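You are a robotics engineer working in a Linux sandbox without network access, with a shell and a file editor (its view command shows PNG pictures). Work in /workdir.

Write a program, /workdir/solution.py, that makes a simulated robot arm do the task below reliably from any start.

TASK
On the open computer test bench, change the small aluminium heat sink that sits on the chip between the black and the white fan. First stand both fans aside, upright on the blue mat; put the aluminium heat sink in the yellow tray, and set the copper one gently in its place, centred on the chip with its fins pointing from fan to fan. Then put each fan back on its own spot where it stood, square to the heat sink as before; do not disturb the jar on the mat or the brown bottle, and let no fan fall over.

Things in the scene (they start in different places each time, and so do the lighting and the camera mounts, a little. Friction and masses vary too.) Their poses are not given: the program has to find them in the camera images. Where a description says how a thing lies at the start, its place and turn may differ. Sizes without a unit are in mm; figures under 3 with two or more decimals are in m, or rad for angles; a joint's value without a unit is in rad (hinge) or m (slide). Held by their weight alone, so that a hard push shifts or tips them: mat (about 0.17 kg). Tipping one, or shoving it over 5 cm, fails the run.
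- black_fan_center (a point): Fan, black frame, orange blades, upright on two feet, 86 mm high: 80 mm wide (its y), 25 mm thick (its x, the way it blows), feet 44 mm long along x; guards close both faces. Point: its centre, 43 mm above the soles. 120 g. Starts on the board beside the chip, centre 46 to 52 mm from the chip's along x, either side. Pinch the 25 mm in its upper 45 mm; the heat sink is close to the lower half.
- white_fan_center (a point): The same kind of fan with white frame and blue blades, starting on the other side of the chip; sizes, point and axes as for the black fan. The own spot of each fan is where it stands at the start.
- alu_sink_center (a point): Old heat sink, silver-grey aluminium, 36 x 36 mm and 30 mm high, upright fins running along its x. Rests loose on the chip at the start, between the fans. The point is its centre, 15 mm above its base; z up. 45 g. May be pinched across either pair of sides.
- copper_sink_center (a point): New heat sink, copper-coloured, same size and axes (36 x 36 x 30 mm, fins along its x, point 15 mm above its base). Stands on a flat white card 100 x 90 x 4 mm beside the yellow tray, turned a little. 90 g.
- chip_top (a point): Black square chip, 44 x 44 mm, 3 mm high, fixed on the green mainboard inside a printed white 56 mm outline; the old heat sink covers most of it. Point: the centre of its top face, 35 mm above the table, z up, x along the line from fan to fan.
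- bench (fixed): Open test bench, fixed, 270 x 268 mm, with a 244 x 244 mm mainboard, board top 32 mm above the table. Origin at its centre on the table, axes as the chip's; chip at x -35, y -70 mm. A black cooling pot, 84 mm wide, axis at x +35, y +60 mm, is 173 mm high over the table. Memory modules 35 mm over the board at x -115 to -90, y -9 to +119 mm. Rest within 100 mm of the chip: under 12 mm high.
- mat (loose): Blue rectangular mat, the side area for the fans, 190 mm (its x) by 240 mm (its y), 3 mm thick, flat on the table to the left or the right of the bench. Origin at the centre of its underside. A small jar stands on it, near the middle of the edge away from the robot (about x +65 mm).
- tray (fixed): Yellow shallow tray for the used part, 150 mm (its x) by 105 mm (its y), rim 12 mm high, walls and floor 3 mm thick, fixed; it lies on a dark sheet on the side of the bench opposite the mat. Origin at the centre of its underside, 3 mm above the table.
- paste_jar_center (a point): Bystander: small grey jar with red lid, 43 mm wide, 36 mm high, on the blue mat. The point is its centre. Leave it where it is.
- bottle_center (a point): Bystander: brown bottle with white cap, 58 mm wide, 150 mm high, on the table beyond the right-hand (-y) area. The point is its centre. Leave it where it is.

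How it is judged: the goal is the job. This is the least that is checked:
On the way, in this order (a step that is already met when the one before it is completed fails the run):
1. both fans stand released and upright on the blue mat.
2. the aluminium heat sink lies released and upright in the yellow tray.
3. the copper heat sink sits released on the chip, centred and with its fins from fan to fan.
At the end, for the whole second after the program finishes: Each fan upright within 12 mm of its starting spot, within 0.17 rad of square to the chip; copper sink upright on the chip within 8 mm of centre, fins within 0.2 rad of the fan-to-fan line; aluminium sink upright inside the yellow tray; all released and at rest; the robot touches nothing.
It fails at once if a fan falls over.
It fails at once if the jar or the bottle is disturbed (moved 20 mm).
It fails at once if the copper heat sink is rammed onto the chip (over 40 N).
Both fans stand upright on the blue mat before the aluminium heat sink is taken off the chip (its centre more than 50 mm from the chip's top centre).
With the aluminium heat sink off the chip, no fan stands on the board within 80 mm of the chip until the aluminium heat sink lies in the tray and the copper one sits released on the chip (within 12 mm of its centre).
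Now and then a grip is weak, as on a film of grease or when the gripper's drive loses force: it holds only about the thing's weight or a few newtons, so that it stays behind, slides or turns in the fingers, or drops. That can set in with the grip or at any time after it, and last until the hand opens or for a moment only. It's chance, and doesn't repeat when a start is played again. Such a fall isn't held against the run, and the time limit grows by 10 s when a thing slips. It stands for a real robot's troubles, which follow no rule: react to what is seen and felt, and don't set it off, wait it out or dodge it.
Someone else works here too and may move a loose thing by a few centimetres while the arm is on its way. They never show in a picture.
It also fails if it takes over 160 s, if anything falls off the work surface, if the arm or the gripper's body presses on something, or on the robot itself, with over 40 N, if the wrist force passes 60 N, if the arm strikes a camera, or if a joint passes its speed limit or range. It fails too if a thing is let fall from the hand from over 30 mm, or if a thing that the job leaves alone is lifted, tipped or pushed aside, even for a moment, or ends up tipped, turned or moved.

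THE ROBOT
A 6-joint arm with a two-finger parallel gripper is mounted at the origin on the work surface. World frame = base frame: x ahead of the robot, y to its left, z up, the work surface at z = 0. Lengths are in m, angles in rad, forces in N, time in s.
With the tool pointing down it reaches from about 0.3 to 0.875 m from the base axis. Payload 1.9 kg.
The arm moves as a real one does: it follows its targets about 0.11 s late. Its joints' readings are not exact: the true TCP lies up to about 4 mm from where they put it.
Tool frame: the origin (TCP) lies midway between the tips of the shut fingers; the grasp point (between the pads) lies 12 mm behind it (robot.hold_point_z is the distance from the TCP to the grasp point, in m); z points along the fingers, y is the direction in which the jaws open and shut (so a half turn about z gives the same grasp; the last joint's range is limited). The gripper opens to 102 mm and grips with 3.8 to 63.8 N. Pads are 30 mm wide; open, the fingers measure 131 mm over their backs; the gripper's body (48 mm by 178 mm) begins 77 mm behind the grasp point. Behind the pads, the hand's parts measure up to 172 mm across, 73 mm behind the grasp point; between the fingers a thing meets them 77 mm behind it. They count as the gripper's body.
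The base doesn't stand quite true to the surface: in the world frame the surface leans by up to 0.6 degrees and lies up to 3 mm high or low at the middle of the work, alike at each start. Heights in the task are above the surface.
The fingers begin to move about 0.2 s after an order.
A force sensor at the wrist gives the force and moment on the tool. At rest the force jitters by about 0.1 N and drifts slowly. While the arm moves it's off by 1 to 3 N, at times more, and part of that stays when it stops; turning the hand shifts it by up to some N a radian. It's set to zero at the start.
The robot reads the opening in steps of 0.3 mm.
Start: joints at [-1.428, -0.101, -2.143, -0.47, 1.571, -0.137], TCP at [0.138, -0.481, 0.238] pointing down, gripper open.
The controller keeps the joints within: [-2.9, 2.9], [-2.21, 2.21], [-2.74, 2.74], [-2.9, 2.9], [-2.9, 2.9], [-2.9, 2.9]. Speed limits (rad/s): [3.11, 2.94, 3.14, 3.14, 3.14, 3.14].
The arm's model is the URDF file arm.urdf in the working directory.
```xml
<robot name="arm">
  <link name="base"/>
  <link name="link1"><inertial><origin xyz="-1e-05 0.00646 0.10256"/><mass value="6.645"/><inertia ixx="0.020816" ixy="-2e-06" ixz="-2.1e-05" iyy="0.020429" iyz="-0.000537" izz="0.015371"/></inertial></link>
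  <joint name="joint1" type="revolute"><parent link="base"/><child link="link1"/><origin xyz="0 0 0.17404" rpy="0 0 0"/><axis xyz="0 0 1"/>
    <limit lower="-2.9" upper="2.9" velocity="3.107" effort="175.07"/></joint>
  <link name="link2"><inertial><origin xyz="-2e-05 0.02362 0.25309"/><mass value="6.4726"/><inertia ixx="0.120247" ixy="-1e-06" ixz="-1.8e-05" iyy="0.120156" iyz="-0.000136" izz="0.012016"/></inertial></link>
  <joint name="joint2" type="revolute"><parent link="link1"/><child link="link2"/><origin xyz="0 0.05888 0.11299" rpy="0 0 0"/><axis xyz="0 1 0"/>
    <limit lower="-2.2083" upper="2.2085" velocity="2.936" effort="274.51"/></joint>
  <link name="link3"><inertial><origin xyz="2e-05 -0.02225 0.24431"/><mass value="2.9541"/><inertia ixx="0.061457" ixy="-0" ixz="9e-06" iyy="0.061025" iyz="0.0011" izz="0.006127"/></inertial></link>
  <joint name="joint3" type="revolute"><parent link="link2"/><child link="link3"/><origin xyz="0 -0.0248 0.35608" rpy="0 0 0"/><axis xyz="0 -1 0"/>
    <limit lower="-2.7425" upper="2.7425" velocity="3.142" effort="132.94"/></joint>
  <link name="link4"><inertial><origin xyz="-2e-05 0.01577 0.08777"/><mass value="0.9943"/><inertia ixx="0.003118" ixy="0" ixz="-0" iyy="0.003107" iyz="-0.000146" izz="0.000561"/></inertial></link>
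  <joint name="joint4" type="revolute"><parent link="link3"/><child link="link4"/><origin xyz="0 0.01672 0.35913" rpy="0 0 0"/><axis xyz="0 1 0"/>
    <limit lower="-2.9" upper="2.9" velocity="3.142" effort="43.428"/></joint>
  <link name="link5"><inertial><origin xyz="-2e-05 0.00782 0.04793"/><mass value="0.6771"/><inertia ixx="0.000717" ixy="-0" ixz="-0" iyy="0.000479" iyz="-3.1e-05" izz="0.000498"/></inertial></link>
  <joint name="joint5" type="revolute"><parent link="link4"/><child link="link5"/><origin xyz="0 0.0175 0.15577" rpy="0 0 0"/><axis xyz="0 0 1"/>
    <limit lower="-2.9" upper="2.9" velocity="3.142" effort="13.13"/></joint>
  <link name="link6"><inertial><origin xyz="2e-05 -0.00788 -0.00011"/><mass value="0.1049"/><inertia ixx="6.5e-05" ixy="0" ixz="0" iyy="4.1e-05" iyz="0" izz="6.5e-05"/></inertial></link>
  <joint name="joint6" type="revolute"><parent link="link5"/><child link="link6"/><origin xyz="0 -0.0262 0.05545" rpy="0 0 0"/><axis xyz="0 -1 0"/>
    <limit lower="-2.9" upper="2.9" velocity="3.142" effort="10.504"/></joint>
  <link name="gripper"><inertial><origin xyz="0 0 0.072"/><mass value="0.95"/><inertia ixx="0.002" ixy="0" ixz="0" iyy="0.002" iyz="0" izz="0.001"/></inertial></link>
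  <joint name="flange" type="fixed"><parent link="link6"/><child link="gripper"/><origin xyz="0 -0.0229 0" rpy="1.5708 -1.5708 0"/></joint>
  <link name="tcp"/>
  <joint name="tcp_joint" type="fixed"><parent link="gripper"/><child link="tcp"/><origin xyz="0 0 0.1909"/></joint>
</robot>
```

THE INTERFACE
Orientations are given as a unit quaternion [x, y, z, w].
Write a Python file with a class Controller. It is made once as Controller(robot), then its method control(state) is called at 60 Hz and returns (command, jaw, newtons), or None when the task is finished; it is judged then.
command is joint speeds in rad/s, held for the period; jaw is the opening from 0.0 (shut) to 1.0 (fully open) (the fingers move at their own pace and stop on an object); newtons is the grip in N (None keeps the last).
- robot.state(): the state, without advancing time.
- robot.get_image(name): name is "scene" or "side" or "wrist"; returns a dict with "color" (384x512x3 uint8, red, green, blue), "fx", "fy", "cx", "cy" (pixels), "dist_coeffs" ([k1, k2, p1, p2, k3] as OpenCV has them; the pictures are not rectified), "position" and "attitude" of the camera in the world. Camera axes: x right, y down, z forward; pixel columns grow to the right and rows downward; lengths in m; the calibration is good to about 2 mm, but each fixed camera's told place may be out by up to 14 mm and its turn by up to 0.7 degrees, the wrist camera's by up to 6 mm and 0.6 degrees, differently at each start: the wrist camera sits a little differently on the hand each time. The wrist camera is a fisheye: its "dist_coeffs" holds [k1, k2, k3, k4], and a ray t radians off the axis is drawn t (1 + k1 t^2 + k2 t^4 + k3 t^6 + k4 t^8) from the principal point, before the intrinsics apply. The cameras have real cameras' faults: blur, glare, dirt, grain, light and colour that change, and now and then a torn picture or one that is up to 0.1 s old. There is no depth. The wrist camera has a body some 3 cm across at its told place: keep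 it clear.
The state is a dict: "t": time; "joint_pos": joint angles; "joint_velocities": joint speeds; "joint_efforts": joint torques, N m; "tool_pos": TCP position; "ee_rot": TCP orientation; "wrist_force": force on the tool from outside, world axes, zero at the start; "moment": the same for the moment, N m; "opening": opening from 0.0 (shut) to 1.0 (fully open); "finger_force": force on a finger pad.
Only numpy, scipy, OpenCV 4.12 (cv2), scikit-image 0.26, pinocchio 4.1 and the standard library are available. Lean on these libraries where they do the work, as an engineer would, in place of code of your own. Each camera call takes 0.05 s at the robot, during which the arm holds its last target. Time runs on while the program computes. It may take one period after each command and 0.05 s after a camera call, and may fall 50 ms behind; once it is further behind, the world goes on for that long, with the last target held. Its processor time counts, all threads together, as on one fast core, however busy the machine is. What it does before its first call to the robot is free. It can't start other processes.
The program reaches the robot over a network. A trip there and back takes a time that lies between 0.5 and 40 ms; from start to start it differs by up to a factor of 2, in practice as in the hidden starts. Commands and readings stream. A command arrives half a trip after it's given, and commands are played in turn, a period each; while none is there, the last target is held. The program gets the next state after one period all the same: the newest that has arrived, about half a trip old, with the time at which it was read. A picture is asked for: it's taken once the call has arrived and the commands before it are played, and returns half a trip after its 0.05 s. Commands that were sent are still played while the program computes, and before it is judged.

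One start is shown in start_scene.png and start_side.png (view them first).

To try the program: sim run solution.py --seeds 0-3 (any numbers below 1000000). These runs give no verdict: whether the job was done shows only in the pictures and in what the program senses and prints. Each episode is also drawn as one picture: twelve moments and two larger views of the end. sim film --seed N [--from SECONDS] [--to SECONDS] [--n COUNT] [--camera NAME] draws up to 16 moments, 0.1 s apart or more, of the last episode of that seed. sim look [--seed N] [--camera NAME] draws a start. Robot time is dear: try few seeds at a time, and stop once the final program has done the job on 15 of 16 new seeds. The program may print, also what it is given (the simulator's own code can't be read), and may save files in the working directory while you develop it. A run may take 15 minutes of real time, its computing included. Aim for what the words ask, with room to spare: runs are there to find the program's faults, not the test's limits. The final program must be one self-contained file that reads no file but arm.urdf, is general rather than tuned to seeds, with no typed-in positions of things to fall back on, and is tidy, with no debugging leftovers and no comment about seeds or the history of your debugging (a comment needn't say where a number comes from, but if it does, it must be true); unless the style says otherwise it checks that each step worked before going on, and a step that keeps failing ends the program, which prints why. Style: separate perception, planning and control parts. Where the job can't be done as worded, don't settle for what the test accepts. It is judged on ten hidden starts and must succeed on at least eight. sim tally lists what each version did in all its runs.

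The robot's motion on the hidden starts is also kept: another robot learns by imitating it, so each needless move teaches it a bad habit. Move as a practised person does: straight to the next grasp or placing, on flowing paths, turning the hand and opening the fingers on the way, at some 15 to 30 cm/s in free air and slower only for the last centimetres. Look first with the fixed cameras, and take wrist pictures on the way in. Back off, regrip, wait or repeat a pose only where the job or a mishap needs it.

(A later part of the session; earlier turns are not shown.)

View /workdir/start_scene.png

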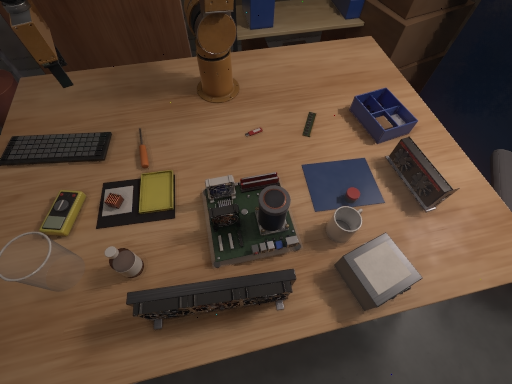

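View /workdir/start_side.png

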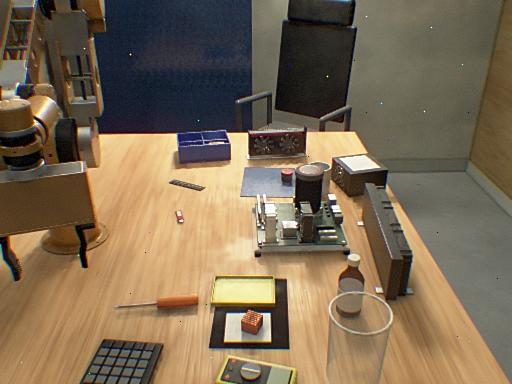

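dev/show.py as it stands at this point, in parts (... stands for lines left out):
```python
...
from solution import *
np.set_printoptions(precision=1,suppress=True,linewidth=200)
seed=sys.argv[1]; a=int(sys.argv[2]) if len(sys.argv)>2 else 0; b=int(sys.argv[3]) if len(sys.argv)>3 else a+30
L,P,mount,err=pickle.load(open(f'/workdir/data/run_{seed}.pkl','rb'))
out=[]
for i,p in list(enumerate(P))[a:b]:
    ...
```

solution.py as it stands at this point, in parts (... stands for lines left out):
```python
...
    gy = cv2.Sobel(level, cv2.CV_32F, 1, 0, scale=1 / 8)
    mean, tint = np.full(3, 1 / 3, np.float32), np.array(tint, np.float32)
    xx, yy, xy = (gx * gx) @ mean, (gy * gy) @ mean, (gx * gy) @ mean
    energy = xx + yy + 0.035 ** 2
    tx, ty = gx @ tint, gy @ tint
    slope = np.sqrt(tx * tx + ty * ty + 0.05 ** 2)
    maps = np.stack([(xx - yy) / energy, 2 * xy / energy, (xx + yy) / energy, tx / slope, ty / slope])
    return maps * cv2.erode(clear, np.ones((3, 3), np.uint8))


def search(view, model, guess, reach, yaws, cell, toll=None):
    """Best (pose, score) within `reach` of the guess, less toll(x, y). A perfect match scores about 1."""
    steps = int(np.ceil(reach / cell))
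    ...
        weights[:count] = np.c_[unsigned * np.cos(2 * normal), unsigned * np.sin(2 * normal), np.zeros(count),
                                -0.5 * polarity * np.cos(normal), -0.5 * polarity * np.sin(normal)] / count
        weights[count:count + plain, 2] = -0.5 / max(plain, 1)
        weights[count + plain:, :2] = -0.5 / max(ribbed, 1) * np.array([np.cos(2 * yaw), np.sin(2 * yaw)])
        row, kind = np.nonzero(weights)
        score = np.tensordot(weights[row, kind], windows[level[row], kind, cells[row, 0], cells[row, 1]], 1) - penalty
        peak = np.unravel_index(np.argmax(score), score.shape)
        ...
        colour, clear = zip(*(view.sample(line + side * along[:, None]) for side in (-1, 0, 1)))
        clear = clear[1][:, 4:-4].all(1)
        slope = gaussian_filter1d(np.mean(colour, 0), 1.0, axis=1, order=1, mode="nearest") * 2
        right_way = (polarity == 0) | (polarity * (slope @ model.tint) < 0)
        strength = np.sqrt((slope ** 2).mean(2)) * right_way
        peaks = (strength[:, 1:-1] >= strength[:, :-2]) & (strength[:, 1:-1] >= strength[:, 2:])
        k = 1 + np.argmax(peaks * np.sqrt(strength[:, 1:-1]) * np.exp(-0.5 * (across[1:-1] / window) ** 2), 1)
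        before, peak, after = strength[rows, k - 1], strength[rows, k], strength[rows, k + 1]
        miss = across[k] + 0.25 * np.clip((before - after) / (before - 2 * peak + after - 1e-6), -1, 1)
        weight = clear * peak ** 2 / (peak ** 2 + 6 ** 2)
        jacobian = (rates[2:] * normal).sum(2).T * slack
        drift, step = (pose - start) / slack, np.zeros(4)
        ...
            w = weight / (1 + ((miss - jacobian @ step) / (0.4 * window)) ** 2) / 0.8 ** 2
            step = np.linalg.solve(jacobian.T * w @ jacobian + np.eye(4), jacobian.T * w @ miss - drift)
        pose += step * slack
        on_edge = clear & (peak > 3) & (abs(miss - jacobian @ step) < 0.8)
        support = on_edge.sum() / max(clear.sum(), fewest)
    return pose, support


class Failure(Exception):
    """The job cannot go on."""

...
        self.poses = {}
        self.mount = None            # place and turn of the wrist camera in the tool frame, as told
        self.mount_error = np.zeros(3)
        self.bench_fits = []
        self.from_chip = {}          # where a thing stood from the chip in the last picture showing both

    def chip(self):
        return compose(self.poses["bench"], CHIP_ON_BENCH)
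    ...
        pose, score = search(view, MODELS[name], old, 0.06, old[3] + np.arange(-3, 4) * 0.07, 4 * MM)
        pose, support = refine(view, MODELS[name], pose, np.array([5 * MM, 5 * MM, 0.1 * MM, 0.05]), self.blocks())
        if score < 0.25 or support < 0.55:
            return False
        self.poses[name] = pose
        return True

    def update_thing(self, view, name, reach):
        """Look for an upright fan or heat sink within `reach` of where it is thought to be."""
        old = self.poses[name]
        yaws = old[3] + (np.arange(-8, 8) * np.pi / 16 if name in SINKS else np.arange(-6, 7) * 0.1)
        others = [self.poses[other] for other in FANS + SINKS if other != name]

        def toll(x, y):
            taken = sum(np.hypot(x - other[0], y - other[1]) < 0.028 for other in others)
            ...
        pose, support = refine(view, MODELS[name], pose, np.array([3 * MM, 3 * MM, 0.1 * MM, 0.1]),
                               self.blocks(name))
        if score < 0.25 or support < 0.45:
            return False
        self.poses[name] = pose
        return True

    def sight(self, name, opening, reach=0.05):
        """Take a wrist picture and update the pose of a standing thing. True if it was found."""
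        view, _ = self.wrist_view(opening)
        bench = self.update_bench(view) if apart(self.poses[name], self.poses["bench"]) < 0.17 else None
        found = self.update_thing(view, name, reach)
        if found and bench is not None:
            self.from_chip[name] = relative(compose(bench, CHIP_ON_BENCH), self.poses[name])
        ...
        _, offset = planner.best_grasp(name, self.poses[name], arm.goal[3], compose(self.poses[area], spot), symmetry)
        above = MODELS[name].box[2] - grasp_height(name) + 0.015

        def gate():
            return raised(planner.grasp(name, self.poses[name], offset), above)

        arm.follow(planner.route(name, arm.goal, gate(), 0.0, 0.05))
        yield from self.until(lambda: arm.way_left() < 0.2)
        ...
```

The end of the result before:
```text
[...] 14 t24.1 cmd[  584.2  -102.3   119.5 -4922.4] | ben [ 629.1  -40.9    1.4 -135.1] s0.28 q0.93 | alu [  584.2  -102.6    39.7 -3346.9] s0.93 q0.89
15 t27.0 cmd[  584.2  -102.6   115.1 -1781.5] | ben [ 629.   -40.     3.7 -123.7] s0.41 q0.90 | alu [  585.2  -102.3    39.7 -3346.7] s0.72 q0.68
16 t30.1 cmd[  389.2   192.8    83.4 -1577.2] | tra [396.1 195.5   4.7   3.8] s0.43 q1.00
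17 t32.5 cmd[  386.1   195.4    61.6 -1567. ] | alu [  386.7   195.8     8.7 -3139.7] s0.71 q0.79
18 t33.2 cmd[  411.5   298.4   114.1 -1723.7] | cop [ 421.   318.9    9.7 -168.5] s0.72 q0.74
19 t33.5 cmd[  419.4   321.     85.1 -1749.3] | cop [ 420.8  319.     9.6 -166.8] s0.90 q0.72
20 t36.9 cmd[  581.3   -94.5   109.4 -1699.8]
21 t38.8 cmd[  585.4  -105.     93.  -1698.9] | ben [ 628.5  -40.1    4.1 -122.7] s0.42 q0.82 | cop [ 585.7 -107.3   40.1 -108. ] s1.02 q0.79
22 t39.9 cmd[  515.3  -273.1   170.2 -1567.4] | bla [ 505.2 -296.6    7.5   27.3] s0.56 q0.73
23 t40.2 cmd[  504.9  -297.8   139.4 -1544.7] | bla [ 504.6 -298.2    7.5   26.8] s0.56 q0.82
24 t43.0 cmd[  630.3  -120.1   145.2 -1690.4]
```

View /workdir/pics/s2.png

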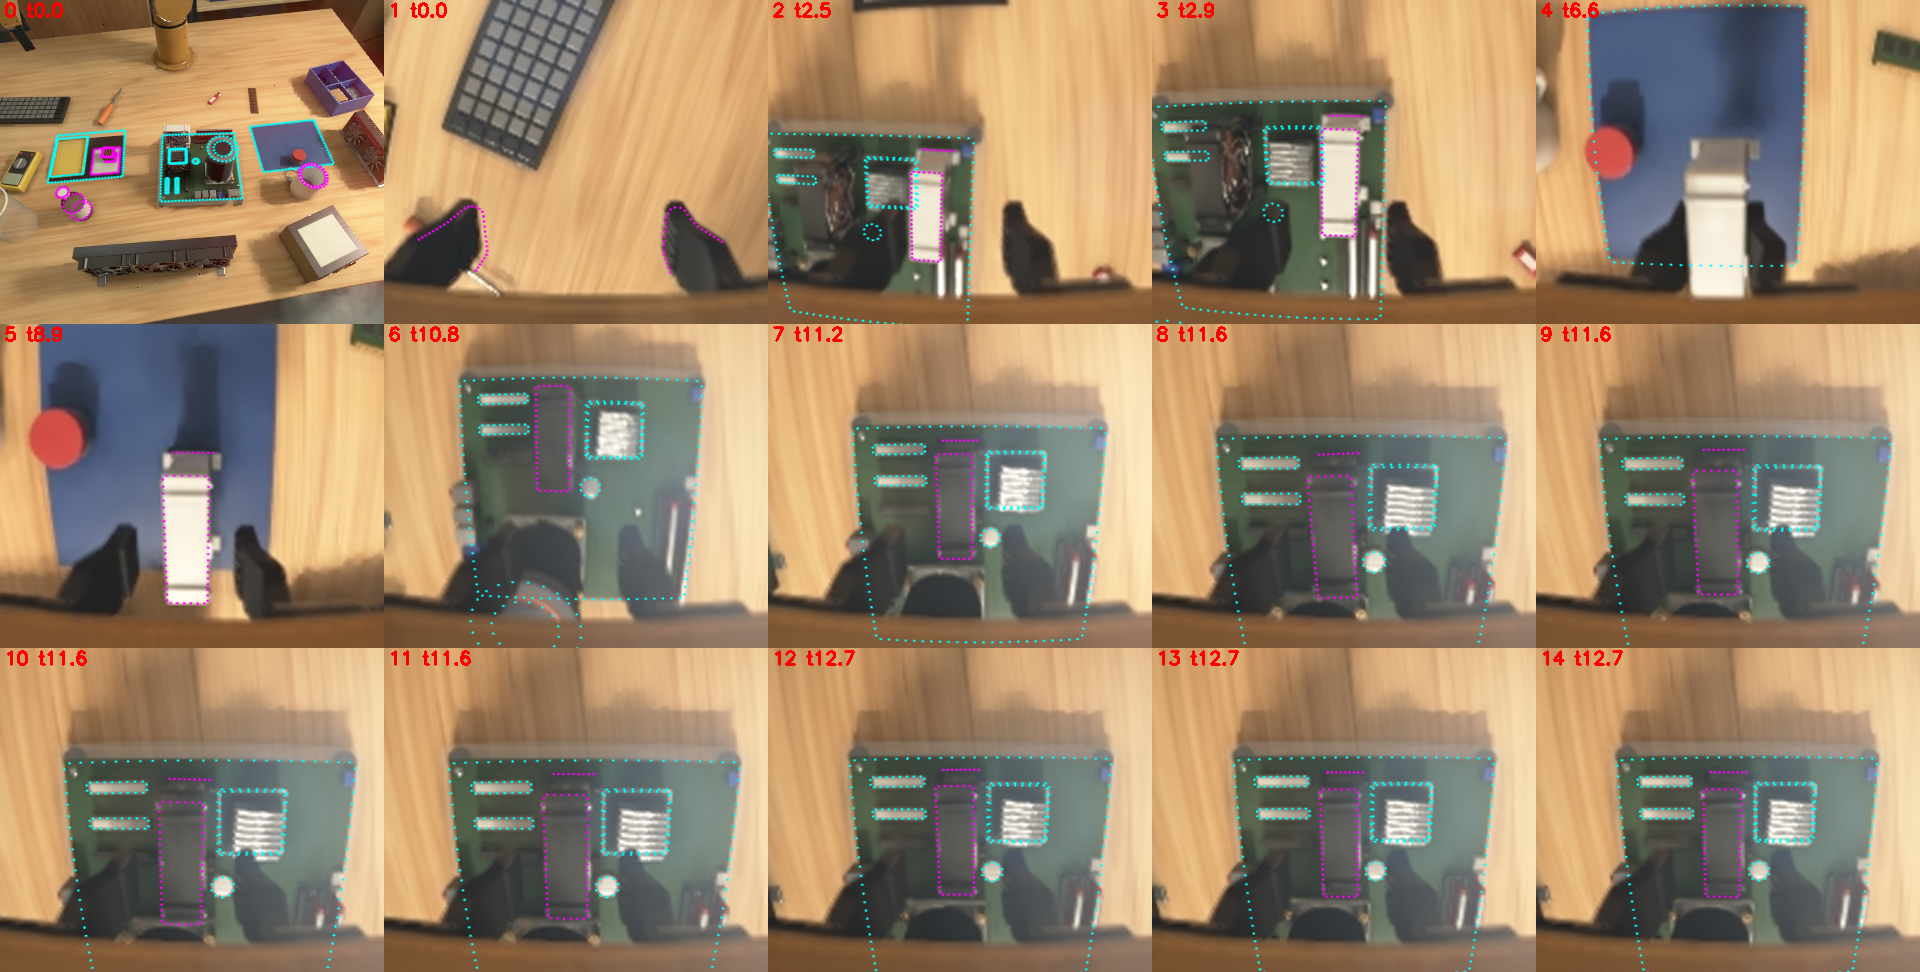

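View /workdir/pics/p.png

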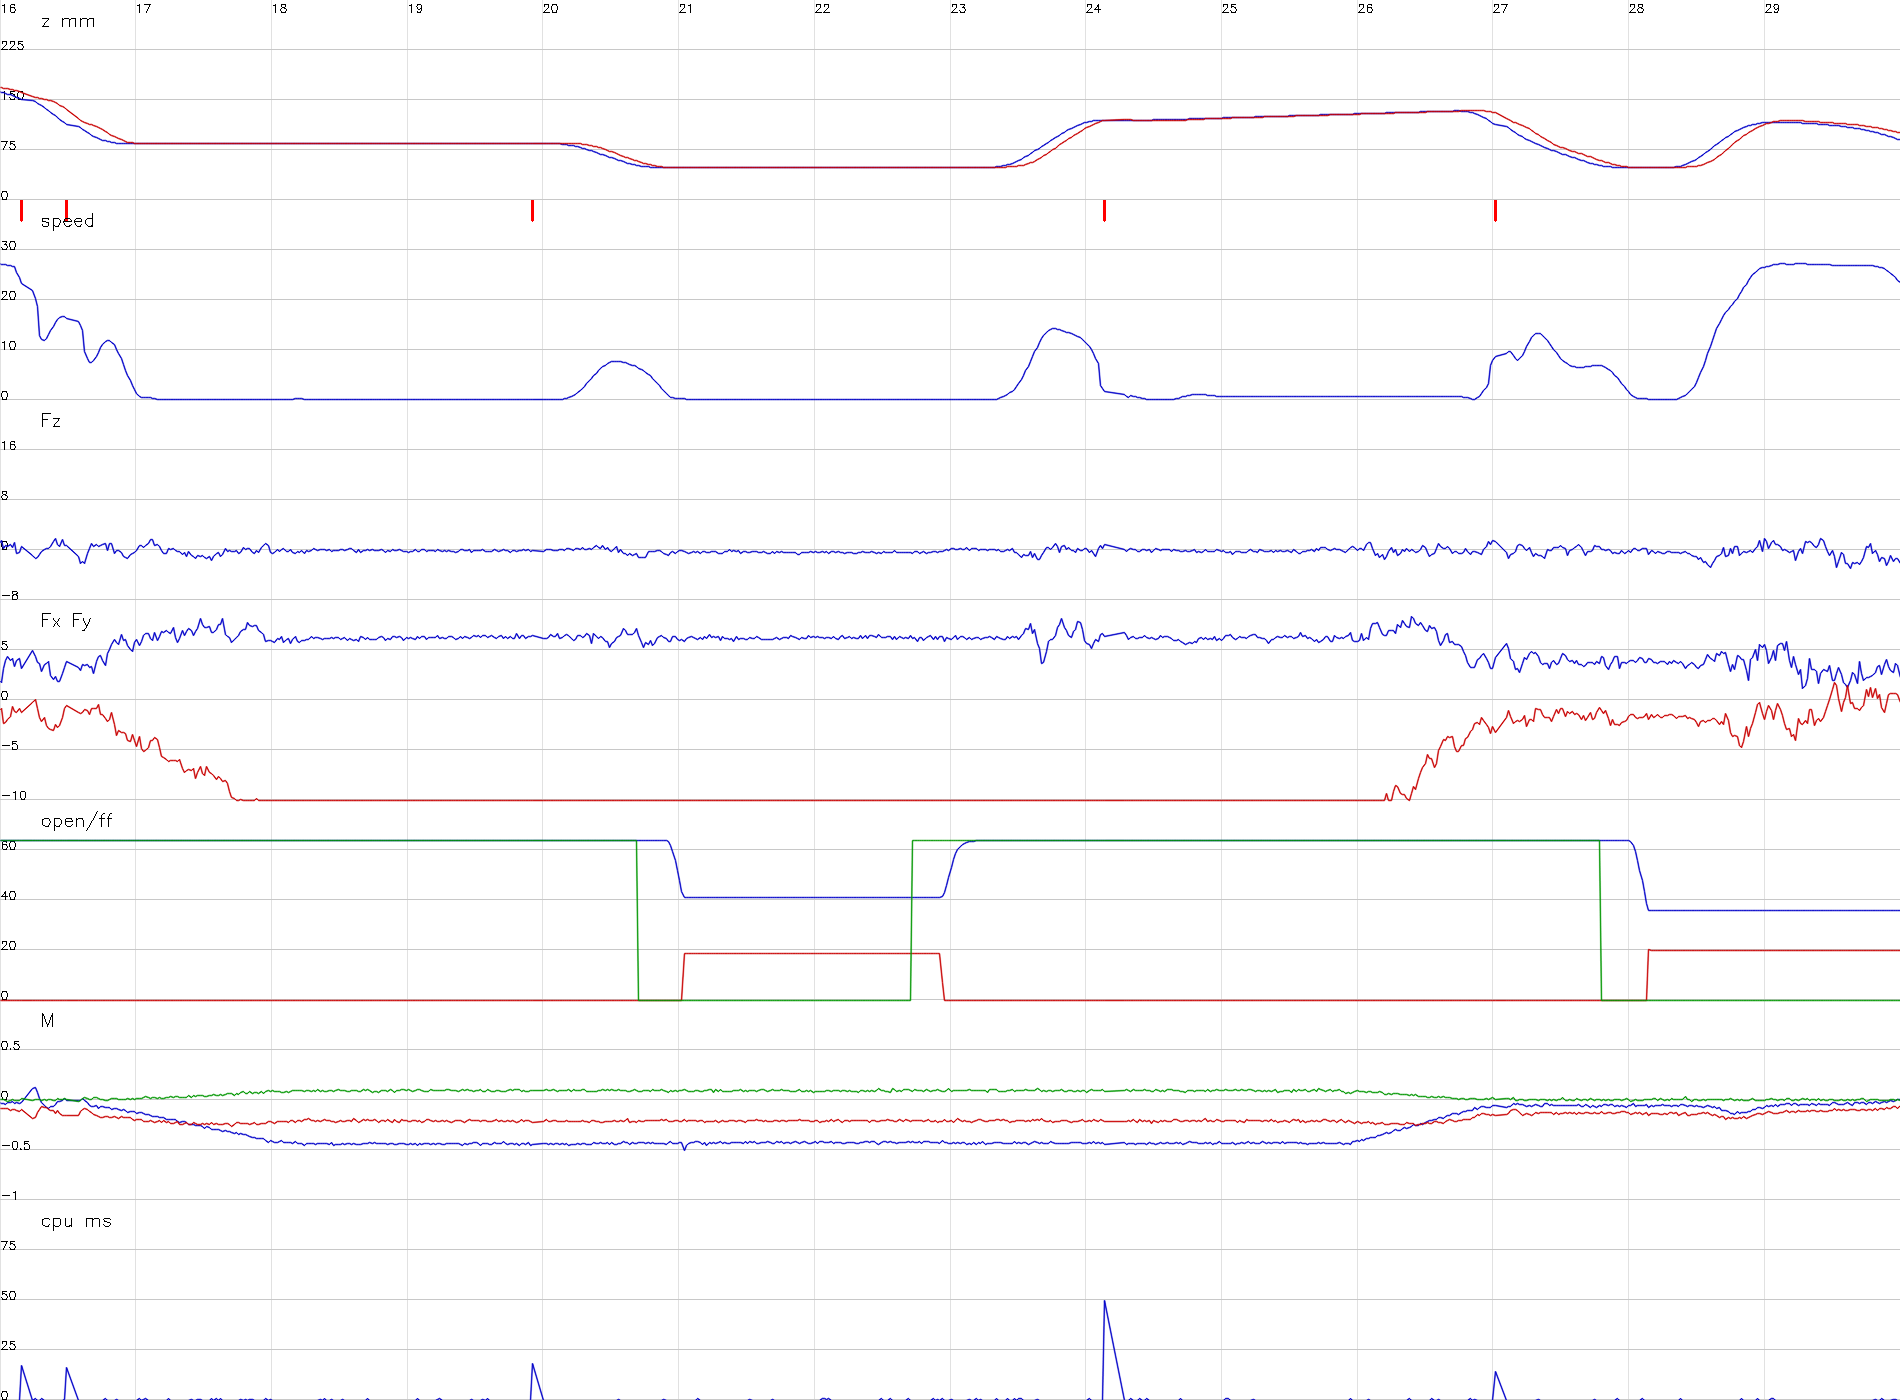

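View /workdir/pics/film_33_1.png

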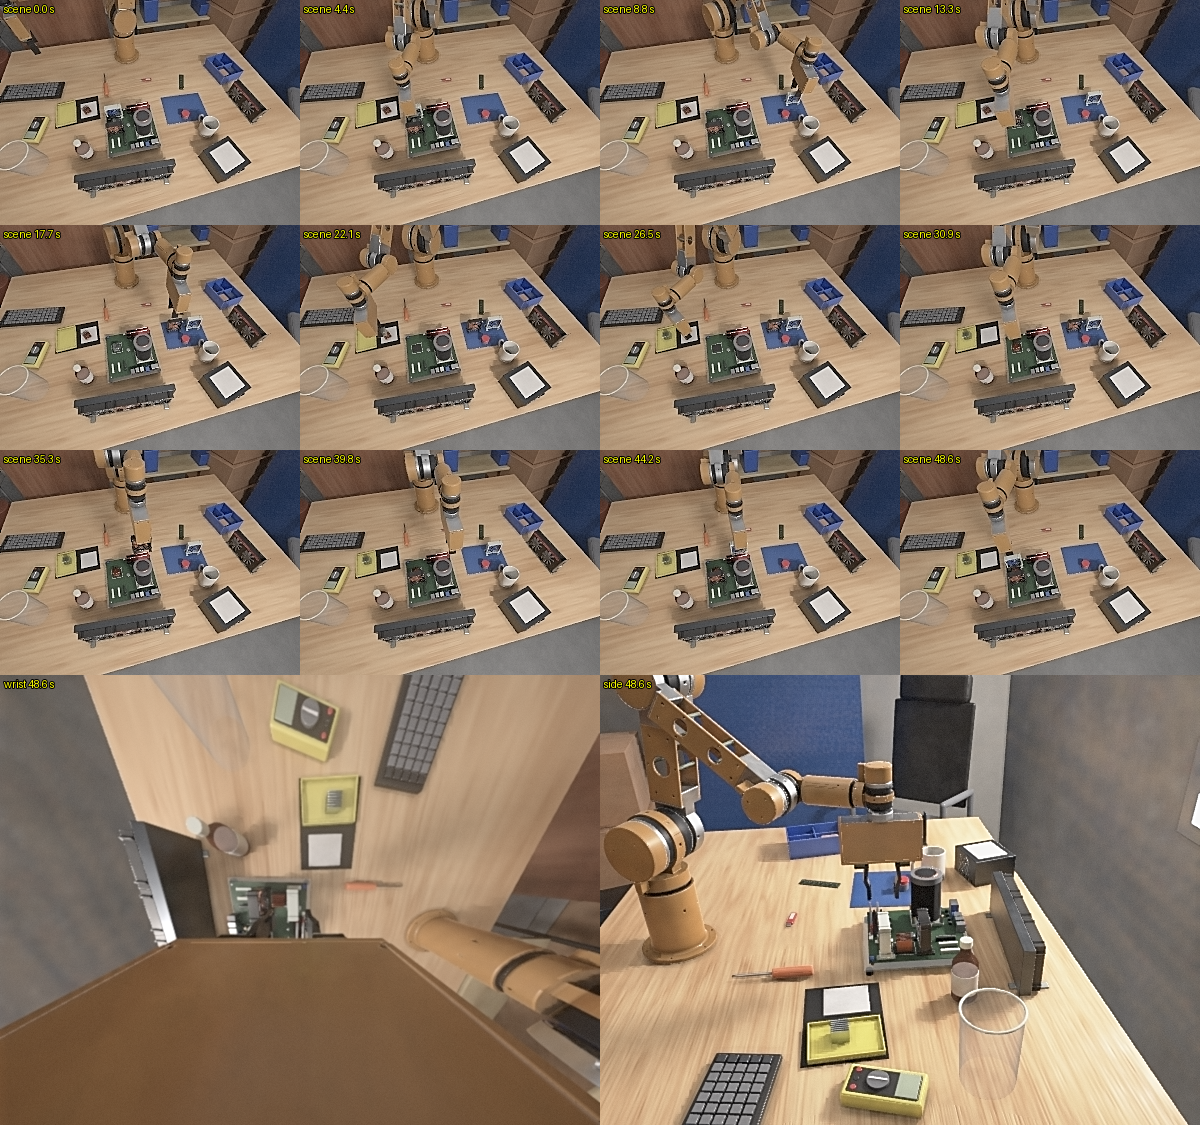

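```bash
cd /workdir; python - <<'E'
s=open('solution.py').read()
def R(a,b):
    global s
    assert s.count(a)==1,(s.count(a),a); s=s.replace(a,b)
R('''    energy = xx + yy + 0.035 ** 2
    tx, ty = gx @ tint, gy @ tint
    slope = np.sqrt(tx * tx + ty * ty + 0.05 ** 2)
''','''    tx, ty = gx @ tint, gy @ tint

    def floored(square):
        return square + np.clip(5 * np.percentile(square[::3, ::3], 35), 0.012 ** 2, 0.05 ** 2)

    energy, slope = floored(xx + yy), np.sqrt(floored(tx * tx + ty * ty))
''')
R('''        right_way = (polarity == 0) | (polarity * (slope @ model.tint) < 0)
        strength = np.sqrt((slope ** 2).mean(2)) * right_way
''','''        strength = np.where(polarity == 0, np.sqrt((slope ** 2).mean(2)),
                            np.maximum(0, -polarity * (slope @ model.tint)))
''')
R("peak ** 2 + 6 ** 2","peak ** 2 + 5 ** 2");R("(peak > 3)","(peak > 2)")
R("(np.arange(-8, 8) * np.pi / 16 if name in SINKS else np.arange(-6, 7) * 0.1)","(np.arange(-4, 5) * np.pi / 16 if name in SINKS else np.arange(-6, 7) * 0.1)")
R('''        weights[count + plain:, :2] = -0.5 / max(ribbed, 1) * np.array([np.cos(2 * yaw), np.sin(2 * yaw)])
''','''        weights[count + plain:, 2] = 0.2 / max(ribbed, 1)
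''')
R('''class Failure(''','''def fin_evidence(view, pose):
    """How clearly a heat sink's top shows fins along the pose's x (positive) or along its y (negative)."""
    axis = np.arange(-13, 14) * MM
    x, y = np.meshgrid(axis, axis, indexing="ij")
    top = np.stack([x, y, np.full_like(x, SINK_SIZE[2])], -1) @ turn(pose[3]).T + pose[:3]
    colour, clear = view.sample(view.project(top))
    level = np.log(colour.mean(2) + 25)
    stripes = [np.diff(level.mean(along)).std() for along in (0, 1)]
    return (stripes[0] - stripes[1]) * bool(clear.all())


class Failure(''')
R('''            return False
        self.poses[name] = pose
        return True

    def sight''','''            return False
        if name in SINKS:
            self.fins[name] = 0.5 * self.fins[name] + fin_evidence(view, pose)
            if self.fins[name] < 0:
                pose[3] += np.pi / 2
                self.fins[name] *= -1
        self.poses[name] = pose
        return True

    def sight''')
R("        self.bench_fits = []\n","        self.bench_fits = []\n        self.fins = dict.fromkeys(SINKS, 0.02)   # belief that a sink's fins run along its pose's x\n")
R('''        def gate():
            return raised(planner.grasp(name, self.poses[name], offset), above)
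''','''        yaw = self.poses[name][3] + offset

        def gate():
            hand = raised(planner.grasp(name, self.poses[name], offset), above)
            hand[3] = yaw + wrap(hand[3] - yaw, np.pi / 2 if name in SINKS else np.pi)
            return hand
''')
R("0.015\n\n        yaw =","0.015\n        yaw =")
open('solution.py','w').write(s)
E
cat > dev/replay.py <<'E'
import sys,pickle; sys.path.insert(0,'/workdir')
import solution as S
from solution import *
np.set_printoptions(precision=1,suppress=True,linewidth=200)
name=[n for n in MODELS if n.startswith(sys.argv[1])][0]; seeds=sys.argv[2:]
class Rb:
    def get_image(s,n): return s.im
last={}
s0,r0=S.search,S.refine
def se(*a,**k): r=s0(*a,**k); last['s']=r[1]; return r
def re(*a,**k): r=r0(*a,**k); last['q']=r[1]; last['p']=r[0].copy(); return r
S.search,S.refine=se,re
out=[]
for seed in seeds:
    L,P,mount,err=pickle.load(open(f'/workdir/data/run_{seed}.pkl','rb'))[:4]
    for i,p in enumerate(P):
        f=[f for f in p['fits'] if f[0]==name]
        if p['cam']!='wrist' or not f or p['held']: continue
        rb=Rb(); rb.im=p; E=Perception(rb); E.mount=mount; E.mount_error=err; E.poses.update({k:v.copy() for k,v in p['before'].items()})
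        E.poses[name][2]=f[0][1][2]
        v,_=E.wrist_view(p['st']['opening']*.102); ok=E.update_thing(v,name,.05); pose=last['p']
        fe=fin_evidence(v,pose) if name in SINKS else 0
        print(seed,i,f"t{p['t']:.1f} old {f[0][1]*1000} s{f[0][2]:.2f} q{f[0][3]:.2f} new {pose*1000} s{last['s']:.2f} q{last['q']:.2f} fins {fe:.3f}",'' if ok else 'FAIL')
        c=v.project(pose[:3]+[0,0,MODELS[name].box[2]*.8]).round().astype(int); h=45 if name in FANS else 26; k=210/(2*h)
        x0,y0=np.clip(c-h,0,[512-2*h,384-2*h]); img=cv2.resize(p['color'][y0:y0+2*h,x0:x0+2*h],(210,210),interpolation=cv2.INTER_CUBIC)
        img=np.clip(img*max(1,110/img.mean()),0,255).astype(np.uint8)
        for u in v.project(MODELS[name].visible_edges((v.position-pose[:3])@turn(pose[3]))[:,:3]@turn(pose[3]).T+pose[:3]):
            cv2.circle(img,tuple(np.round(((u-[x0,y0]+.5)*k-.5)*16).astype(int).tolist()),9,(255,0,255),-1,cv2.LINE_AA,4)
        cv2.putText(img,f"{seed}:{i} {last['s']:.2f} {last['q']:.2f}",(2,14),0,.5,(255,0,0),2); out.append(img)
while len(out)%9: out.append(out[0]*0)
cv2.imwrite(f'/workdir/pics/r_{name[:3]}.png',np.vstack([np.hstack(out[i:i+9]) for i in range(0,len(out),9)])[...,::-1])
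E
for n in bla whi alu cop; do echo $n; python dev/replay.py $n 0 1 2 3; done
```

View /workdir/pics/r_bla.png

View /workdir/pics/r_alu.png

View /workdir/pics/r_cop.png

```text
bla
0 6 t9.7 old [ 636.3 -109.7   36.7 -140.3] s0.31 q0.64 new [ 637.1 -102.2   36.7 -157.4] s0.38 q0.62 fins 0.000 
0 7 t10.0 old [ 635.9 -112.4   36.7 -163.5] s0.40 q0.84 new [ 635.2 -113.2   36.7 -184.1] s0.48 q0.66 fins 0.000 
0 9 t15.2 old [ 503.9 -300.5    7.5   24.8] s0.55 q0.77 new [ 503.6 -298.5    7.5   28.2] s0.56 q0.52 fins 0.000 
0 22 t39.9 old [ 505.2 -296.6    7.5   27.3] s0.56 q0.73 new [ 505.  -295.3    7.5   22.6] s0.57 q0.50 fins 0.000 
0 23 t40.2 old [ 504.6 -298.2    7.5   26.8] s0.56 q0.82 new [ 504.2 -299.9    7.5   47.9] s0.62 q0.49 fins 0.000 
0 25 t45.1 old [ 636.3 -111.5   37.3 -140.1] s0.31 q0.69 new [ 636.  -111.5   37.3 -131.3] s0.37 q0.58 fins 0.000 
1 6 t10.8 old [ 628.6 -142.9   35.4 -112.3] s0.31 q0.50 new [ 630.  -147.8   35.4  -65.1] s0.41 q0.50 fins 0.000 
1 7 t11.1 old [ 628.2 -147.5   35.4  -74. ] s0.40 q0.79 new [ 629.4 -149.4   35.4  -35.1] s0.46 q0.61 fins 0.000 
1 9 t17.2 old [516.5 189.1   5.2 -79.6] s0.51 q0.74 new [517.4 192.3   5.2 -76.9] s0.54 q0.56 fins 0.000 
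1 19 t31.9 old [515.9 188.4   5.2 -83.7] s0.48 q0.67 new [518.2 190.3   5.2 -78.1] s0.53 q0.54 fins 0.000 
1 20 t32.3 old [515.8 188.8   5.2 -74.7] s0.59 q0.74 new [517.3 192.3   5.2 -74.1] s0.63 q0.59 fins 0.000 
1 22 t38.3 old [ 626.3 -148.1   36.3    5.4] s0.22 q0.62 new [ 626.7 -144.1   36.3  -44.3] s0.28 q0.43 fins 0.000 FAIL
1 23 t38.7 old [ 625.9 -146.2   36.3   -5.6] s0.34 q0.75 new [ 627.9 -147.3   36.3    9. ] s0.40 q0.39 fins 0.000 FAIL
2 6 t10.8 old [ 591.   -51.2   35.4 -119.6] s0.22 q0.50 new [ 586.7  -51.1   35.4 -140.1] s0.36 q0.52 fins 0.000 
2 7 t11.2 old [ 592.2  -49.7   35.4 -111.4] s0.25 q0.70 new [ 589.5  -50.3   35.4 -128.5] s0.38 q0.49 fins 0.000 
2 8 t11.6 old [592.  -48.4  35.4 -74.8] s0.22 q0.46 new [ 590.8  -48.2   35.4 -139.9] s0.33 q0.39 fins 0.000 FAIL
2 9 t11.6 old [ 591.9  -51.9   35.4 -114.7] s0.24 q0.54 new [ 591.5  -49.4   35.4 -127.9] s0.34 q0.43 fins 0.000 FAIL
2 10 t11.6 old [ 592.4  -47.6   35.4 -140.3] s0.21 q0.59 new [ 590.4  -44.7   35.4 -144.7] s0.28 q0.44 fins 0.000 FAIL
2 11 t11.6 old [ 591.6  -51.8   35.4 -123. ] s0.24 q0.61 new [ 590.1  -48.    35.4 -138.2] s0.31 q0.38 fins 0.000 FAIL
2 12 t12.7 old [ 591.9  -51.6   35.4 -110.9] s0.24 q0.57 new [ 589.8  -50.7   35.4 -146. ] s0.33 q0.39 fins 0.000 FAIL
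2 13 t12.7 old [ 592.1  -49.    35.4 -117.7] s0.25 q0.64 new [ 589.9  -50.1   35.4 -144.6] s0.35 q0.44 fins 0.000 FAIL
2 14 t12.7 old [ 592.5  -49.1   35.4 -133.6] s0.22 q0.56 new [ 590.   -50.2   35.4 -149.6] s0.32 q0.49 fins 0.000 
3 2 t2.7 old [498.   10.9  37.2  42. ] s0.12 q0.46 new [494.1  12.9  37.2  20.1] s0.16 q0.54 fins 0.000 FAIL
3 3 t3.0 old [500.2  15.3  37.2  34.9] s0.35 q0.79 new [500.   14.6  37.2   9. ] s0.46 q0.59 fins 0.000 
3 5 t8.4 old [ 522.2 -286.9    9.5   72.6] s0.63 q0.91 new [ 521.7 -289.8    9.5   54.4] s0.62 q0.63 fins 0.000 
3 22 t36.1 old [ 522.5 -288.5    9.5   72.1] s0.57 q0.92 new [ 522.6 -286.5    9.5   60.1] s0.54 q0.65 fins 0.000 
3 23 t36.4 old [ 522.4 -286.5    9.5   74.6] s0.65 q0.92 new [ 522.6 -288.5    9.5   73.2] s0.68 q0.62 fins 0.000 
3 25 t41.6 old [499.2  10.7  37.8  37.4] s0.38 q0.75 new [499.   10.9  37.8  32.6] s0.47 q0.48 fins 0.000 
whi
0 2 t2.4 old [ 534.8 -102.4   36.7 -119.6] s0.49 q0.71 new [ 534.8 -102.4   36.7 -118.4] s0.52 q0.69 fins 0.000 
0 3 t2.8 old [ 536.3 -102.6   36.7 -137.6] s0.74 q0.59 new [ 536.4 -102.7   36.7 -126.9] s0.87 q0.54 fins 0.000 
0 5 t8.2 old [ 506.  -408.2    8.9   26.8] s0.78 q0.82 new [ 506.  -408.3    8.9   26.6] s0.85 q0.82 fins 0.000 
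0 26 t46.5 old [ 505.9 -410.1    8.9   37.7] s0.71 q0.50 new [ 505.9 -410.1    8.9   39.1] s0.87 q0.50 fins 0.000 
0 27 t46.9 old [ 506.2 -408.3    8.9   22.3] s0.69 q0.70 new [ 506.2 -408.5    8.9   21.3] s0.81 q0.72 fins 0.000 
0 29 t52.0 old [ 535.5 -103.5   37.4 -121.3] s0.76 q0.63 new [ 535.6 -103.6   37.4 -120. ] s0.86 q0.59 fins 0.000 
1 2 t2.3 old [ 530.4 -145.7   35.4   -8.8] s0.69 q1.00 new [ 530.5 -145.7   35.4   -9.8] s0.70 q1.00 fins 0.000 
1 3 t2.7 old [ 531.5 -146.    35.4  -27.9] s0.89 q1.00 new [ 531.5 -146.1   35.5  -27.8] s0.89 q1.00 fins 0.000 
1 5 t8.8 old [526.6 305.9   5.8 -88.4] s0.46 q0.93 new [526.7 305.9   5.8 -90.9] s0.48 q0.87 fins 0.000 
1 24 t40.6 old [527.3 306.1   5.8 -87. ] s0.68 q0.95 new [527.3 306.1   5.8 -86.7] s0.73 q0.95 fins 0.000 
1 25 t41.0 old [526.8 306.2   5.8 -87.3] s0.79 q1.00 new [526.8 306.2   5.8 -88.1] s0.83 q1.00 fins 0.000 
1 27 t46.8 old [ 531.9 -147.2   36.2   -0.8] s0.73 q0.95 new [ 531.9 -147.2   36.2   -1.6] s0.75 q0.95 fins 0.000 
2 2 t2.5 old [ 489.8  -38.    35.4 -131.3] s0.73 q0.98 new [ 489.7  -38.    35.4 -130.3] s0.74 q0.98 fins 0.000 
2 3 t2.9 old [ 490.9  -38.    35.4 -144.6] s0.87 q0.97 new [ 490.9  -38.    35.4 -144.6] s0.90 q0.97 fins 0.000 
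2 5 t8.9 old [507.6 408.4   6.3 -40.6] s0.81 q0.93 new [507.6 408.4   6.3 -41.2] s0.81 q0.93 fins 0.000 
3 6 t9.8 old [598.   17.9  37.2  13.5] s0.80 q1.00 new [598.   17.9  37.2  13.5] s0.81 q1.00 fins 0.000 
3 7 t10.2 old [598.2  18.1  37.2   3.8] s0.84 q0.98 new [598.2  18.1  37.2   3.9] s0.86 q0.98 fins 0.000 
3 9 t15.2 old [ 516.5 -175.1    8.3   63.2] s0.67 q0.96 new [ 516.4 -175.2    8.3   64. ] s0.66 q0.95 fins 0.000 
3 18 t29.5 old [ 516.7 -175.6    8.3   63.7] s0.72 q0.90 new [ 516.7 -175.7    8.3   63.4] s0.75 q0.94 fins 0.000 
3 19 t29.9 old [ 516.7 -174.8    8.3   67.7] s0.75 q1.00 new [ 516.7 -174.7    8.3   67.5] s0.77 q1.00 fins 0.000 
3 21 t34.7 old [598.   17.2  37.8  37.8] s0.74 q0.96 new [598.   17.2  37.8  37.9] s0.75 q0.96 fins 0.000 
alu
0 10 t16.2 old [  585.4  -102.1    39.7 -1784.6] s0.63 q0.77 new [ 585.4 -102.    39.7 -236.5] s0.67 q0.79 fins 0.004 
0 11 t16.5 old [  585.4  -102.3    39.7 -3356.5] s0.76 q0.77 new [  585.4  -102.3    39.7 -1785.2] s0.82 q0.81 fins -0.011 
0 12 t19.9 old [  584.2  -102.3    39.7 -3351.6] s0.63 q0.84 new [  577.5  -100.8    39.7 -3362.9] s0.69 q0.88 fins 0.056 
0 13 t24.1 old [  584.2  -102.6    39.7 -3350.6] s0.95 q0.84 new [  584.2  -102.6    39.7 -3350.6] s0.86 q0.84 fins 0.110 
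0 14 t24.1 old [  584.2  -102.6    39.7 -3346.9] s0.93 q0.89 new [  584.2  -102.6    39.7 -3346.9] s0.84 q0.89 fins 0.108 
0 15 t27.0 old [  585.2  -102.3    39.7 -3346.7] s0.72 q0.68 new [  585.1  -102.3    39.7 -3346.4] s0.76 q0.70 fins 0.013 
0 17 t32.5 old [  386.7   195.8     8.7 -3139.7] s0.71 q0.79 new [  386.7   195.9     8.7 -3139.7] s0.65 q0.79 fins 0.029 
1 10 t18.7 old [ 581.3 -144.1   38.4  -43.8] s0.83 q0.94 new [ 581.3 -144.1   38.4  -44.1] s0.81 q0.94 fins 0.036 
1 11 t19.1 old [ 581.1 -157.3   38.4   14. ] s0.78 q0.93 new [ 581.1 -157.3   38.4   14.4] s0.69 q0.93 fins 0.073 
1 12 t19.6 old [ 580.6 -153.2   38.4  -27.9] s0.95 q0.84 new [ 580.6 -159.1   38.4   -3.9] s0.75 q0.61 fins 0.065 
1 14 t24.7 old [ 421.6 -407.4    9.5   33. ] s0.89 q0.84 new [ 421.6 -407.3    9.5   33.8] s0.67 q0.84 fins 0.109 
3 10 t16.2 old [552.3  13.9  40.2  17.1] s0.74 q0.83 new [552.3  13.9  40.2  20. ] s0.78 q0.83 fins 0.014 
3 11 t16.5 old [551.9  13.5  40.2  42.1] s0.89 q0.95 new [551.9  13.5  40.2  41.8] s0.85 q0.93 fins 0.104 
3 13 t22.0 old [513.5 308.6  10.8 -56.6] s0.98 q0.96 new [513.5 308.6  10.8 -56.9] s0.76 q0.96 fins 0.188 
cop
0 18 t33.2 old [ 421.   318.9    9.7 -168.5] s0.72 q0.74 new [ 420.7  318.8    9.6 -149.9] s0.83 q0.67 fins 0.017 
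0 19 t33.5 old [ 420.8  319.     9.6 -166.8] s0.90 q0.72 new [ 420.8  318.8    9.6 -178.3] s0.99 q0.77 fins 0.066 
0 21 t38.8 old [ 585.7 -107.3   40.1 -108. ] s1.02 q0.79 new [ 585.  -106.2   40.1 -138.2] s0.94 q0.72 fins 0.096 
1 15 t25.4 old [ 445.7 -303.    10.5  508.8] s0.78 q0.88 new [ 446.  -303.2   10.5  508.3] s0.85 q0.55 fins 0.025 
1 16 t25.8 old [ 446.4 -302.2   10.5  517.2] s0.94 q0.98 new [ 446.2 -301.6   10.5  528.2] s0.86 q0.69 fins 0.107 
1 18 t30.4 old [ 579.9 -145.7   39.4   -2.8] s1.09 q0.72 new [ 579.5 -144.7   39.4  -24.3] s0.91 q0.82 fins 0.100 
3 14 t22.7 old [ 551.2  446.9   11.8 -118.9] s0.70 q0.85 new [551.2 445.2  11.8 -97.7] s0.78 q0.76 fins 0.021 
3 15 t23.0 old [ 551.2  448.4   11.8 -136.7] s0.95 q0.96 new [ 551.2  448.2   11.8 -118.2] s0.89 q0.77 fins 0.122 
3 17 t28.6 old [551.2  14.6  40.7  52.2] s1.18 q1.00 new [551.2  14.5  40.7  50.9] s1.01 q1.00 fins 0.207
```

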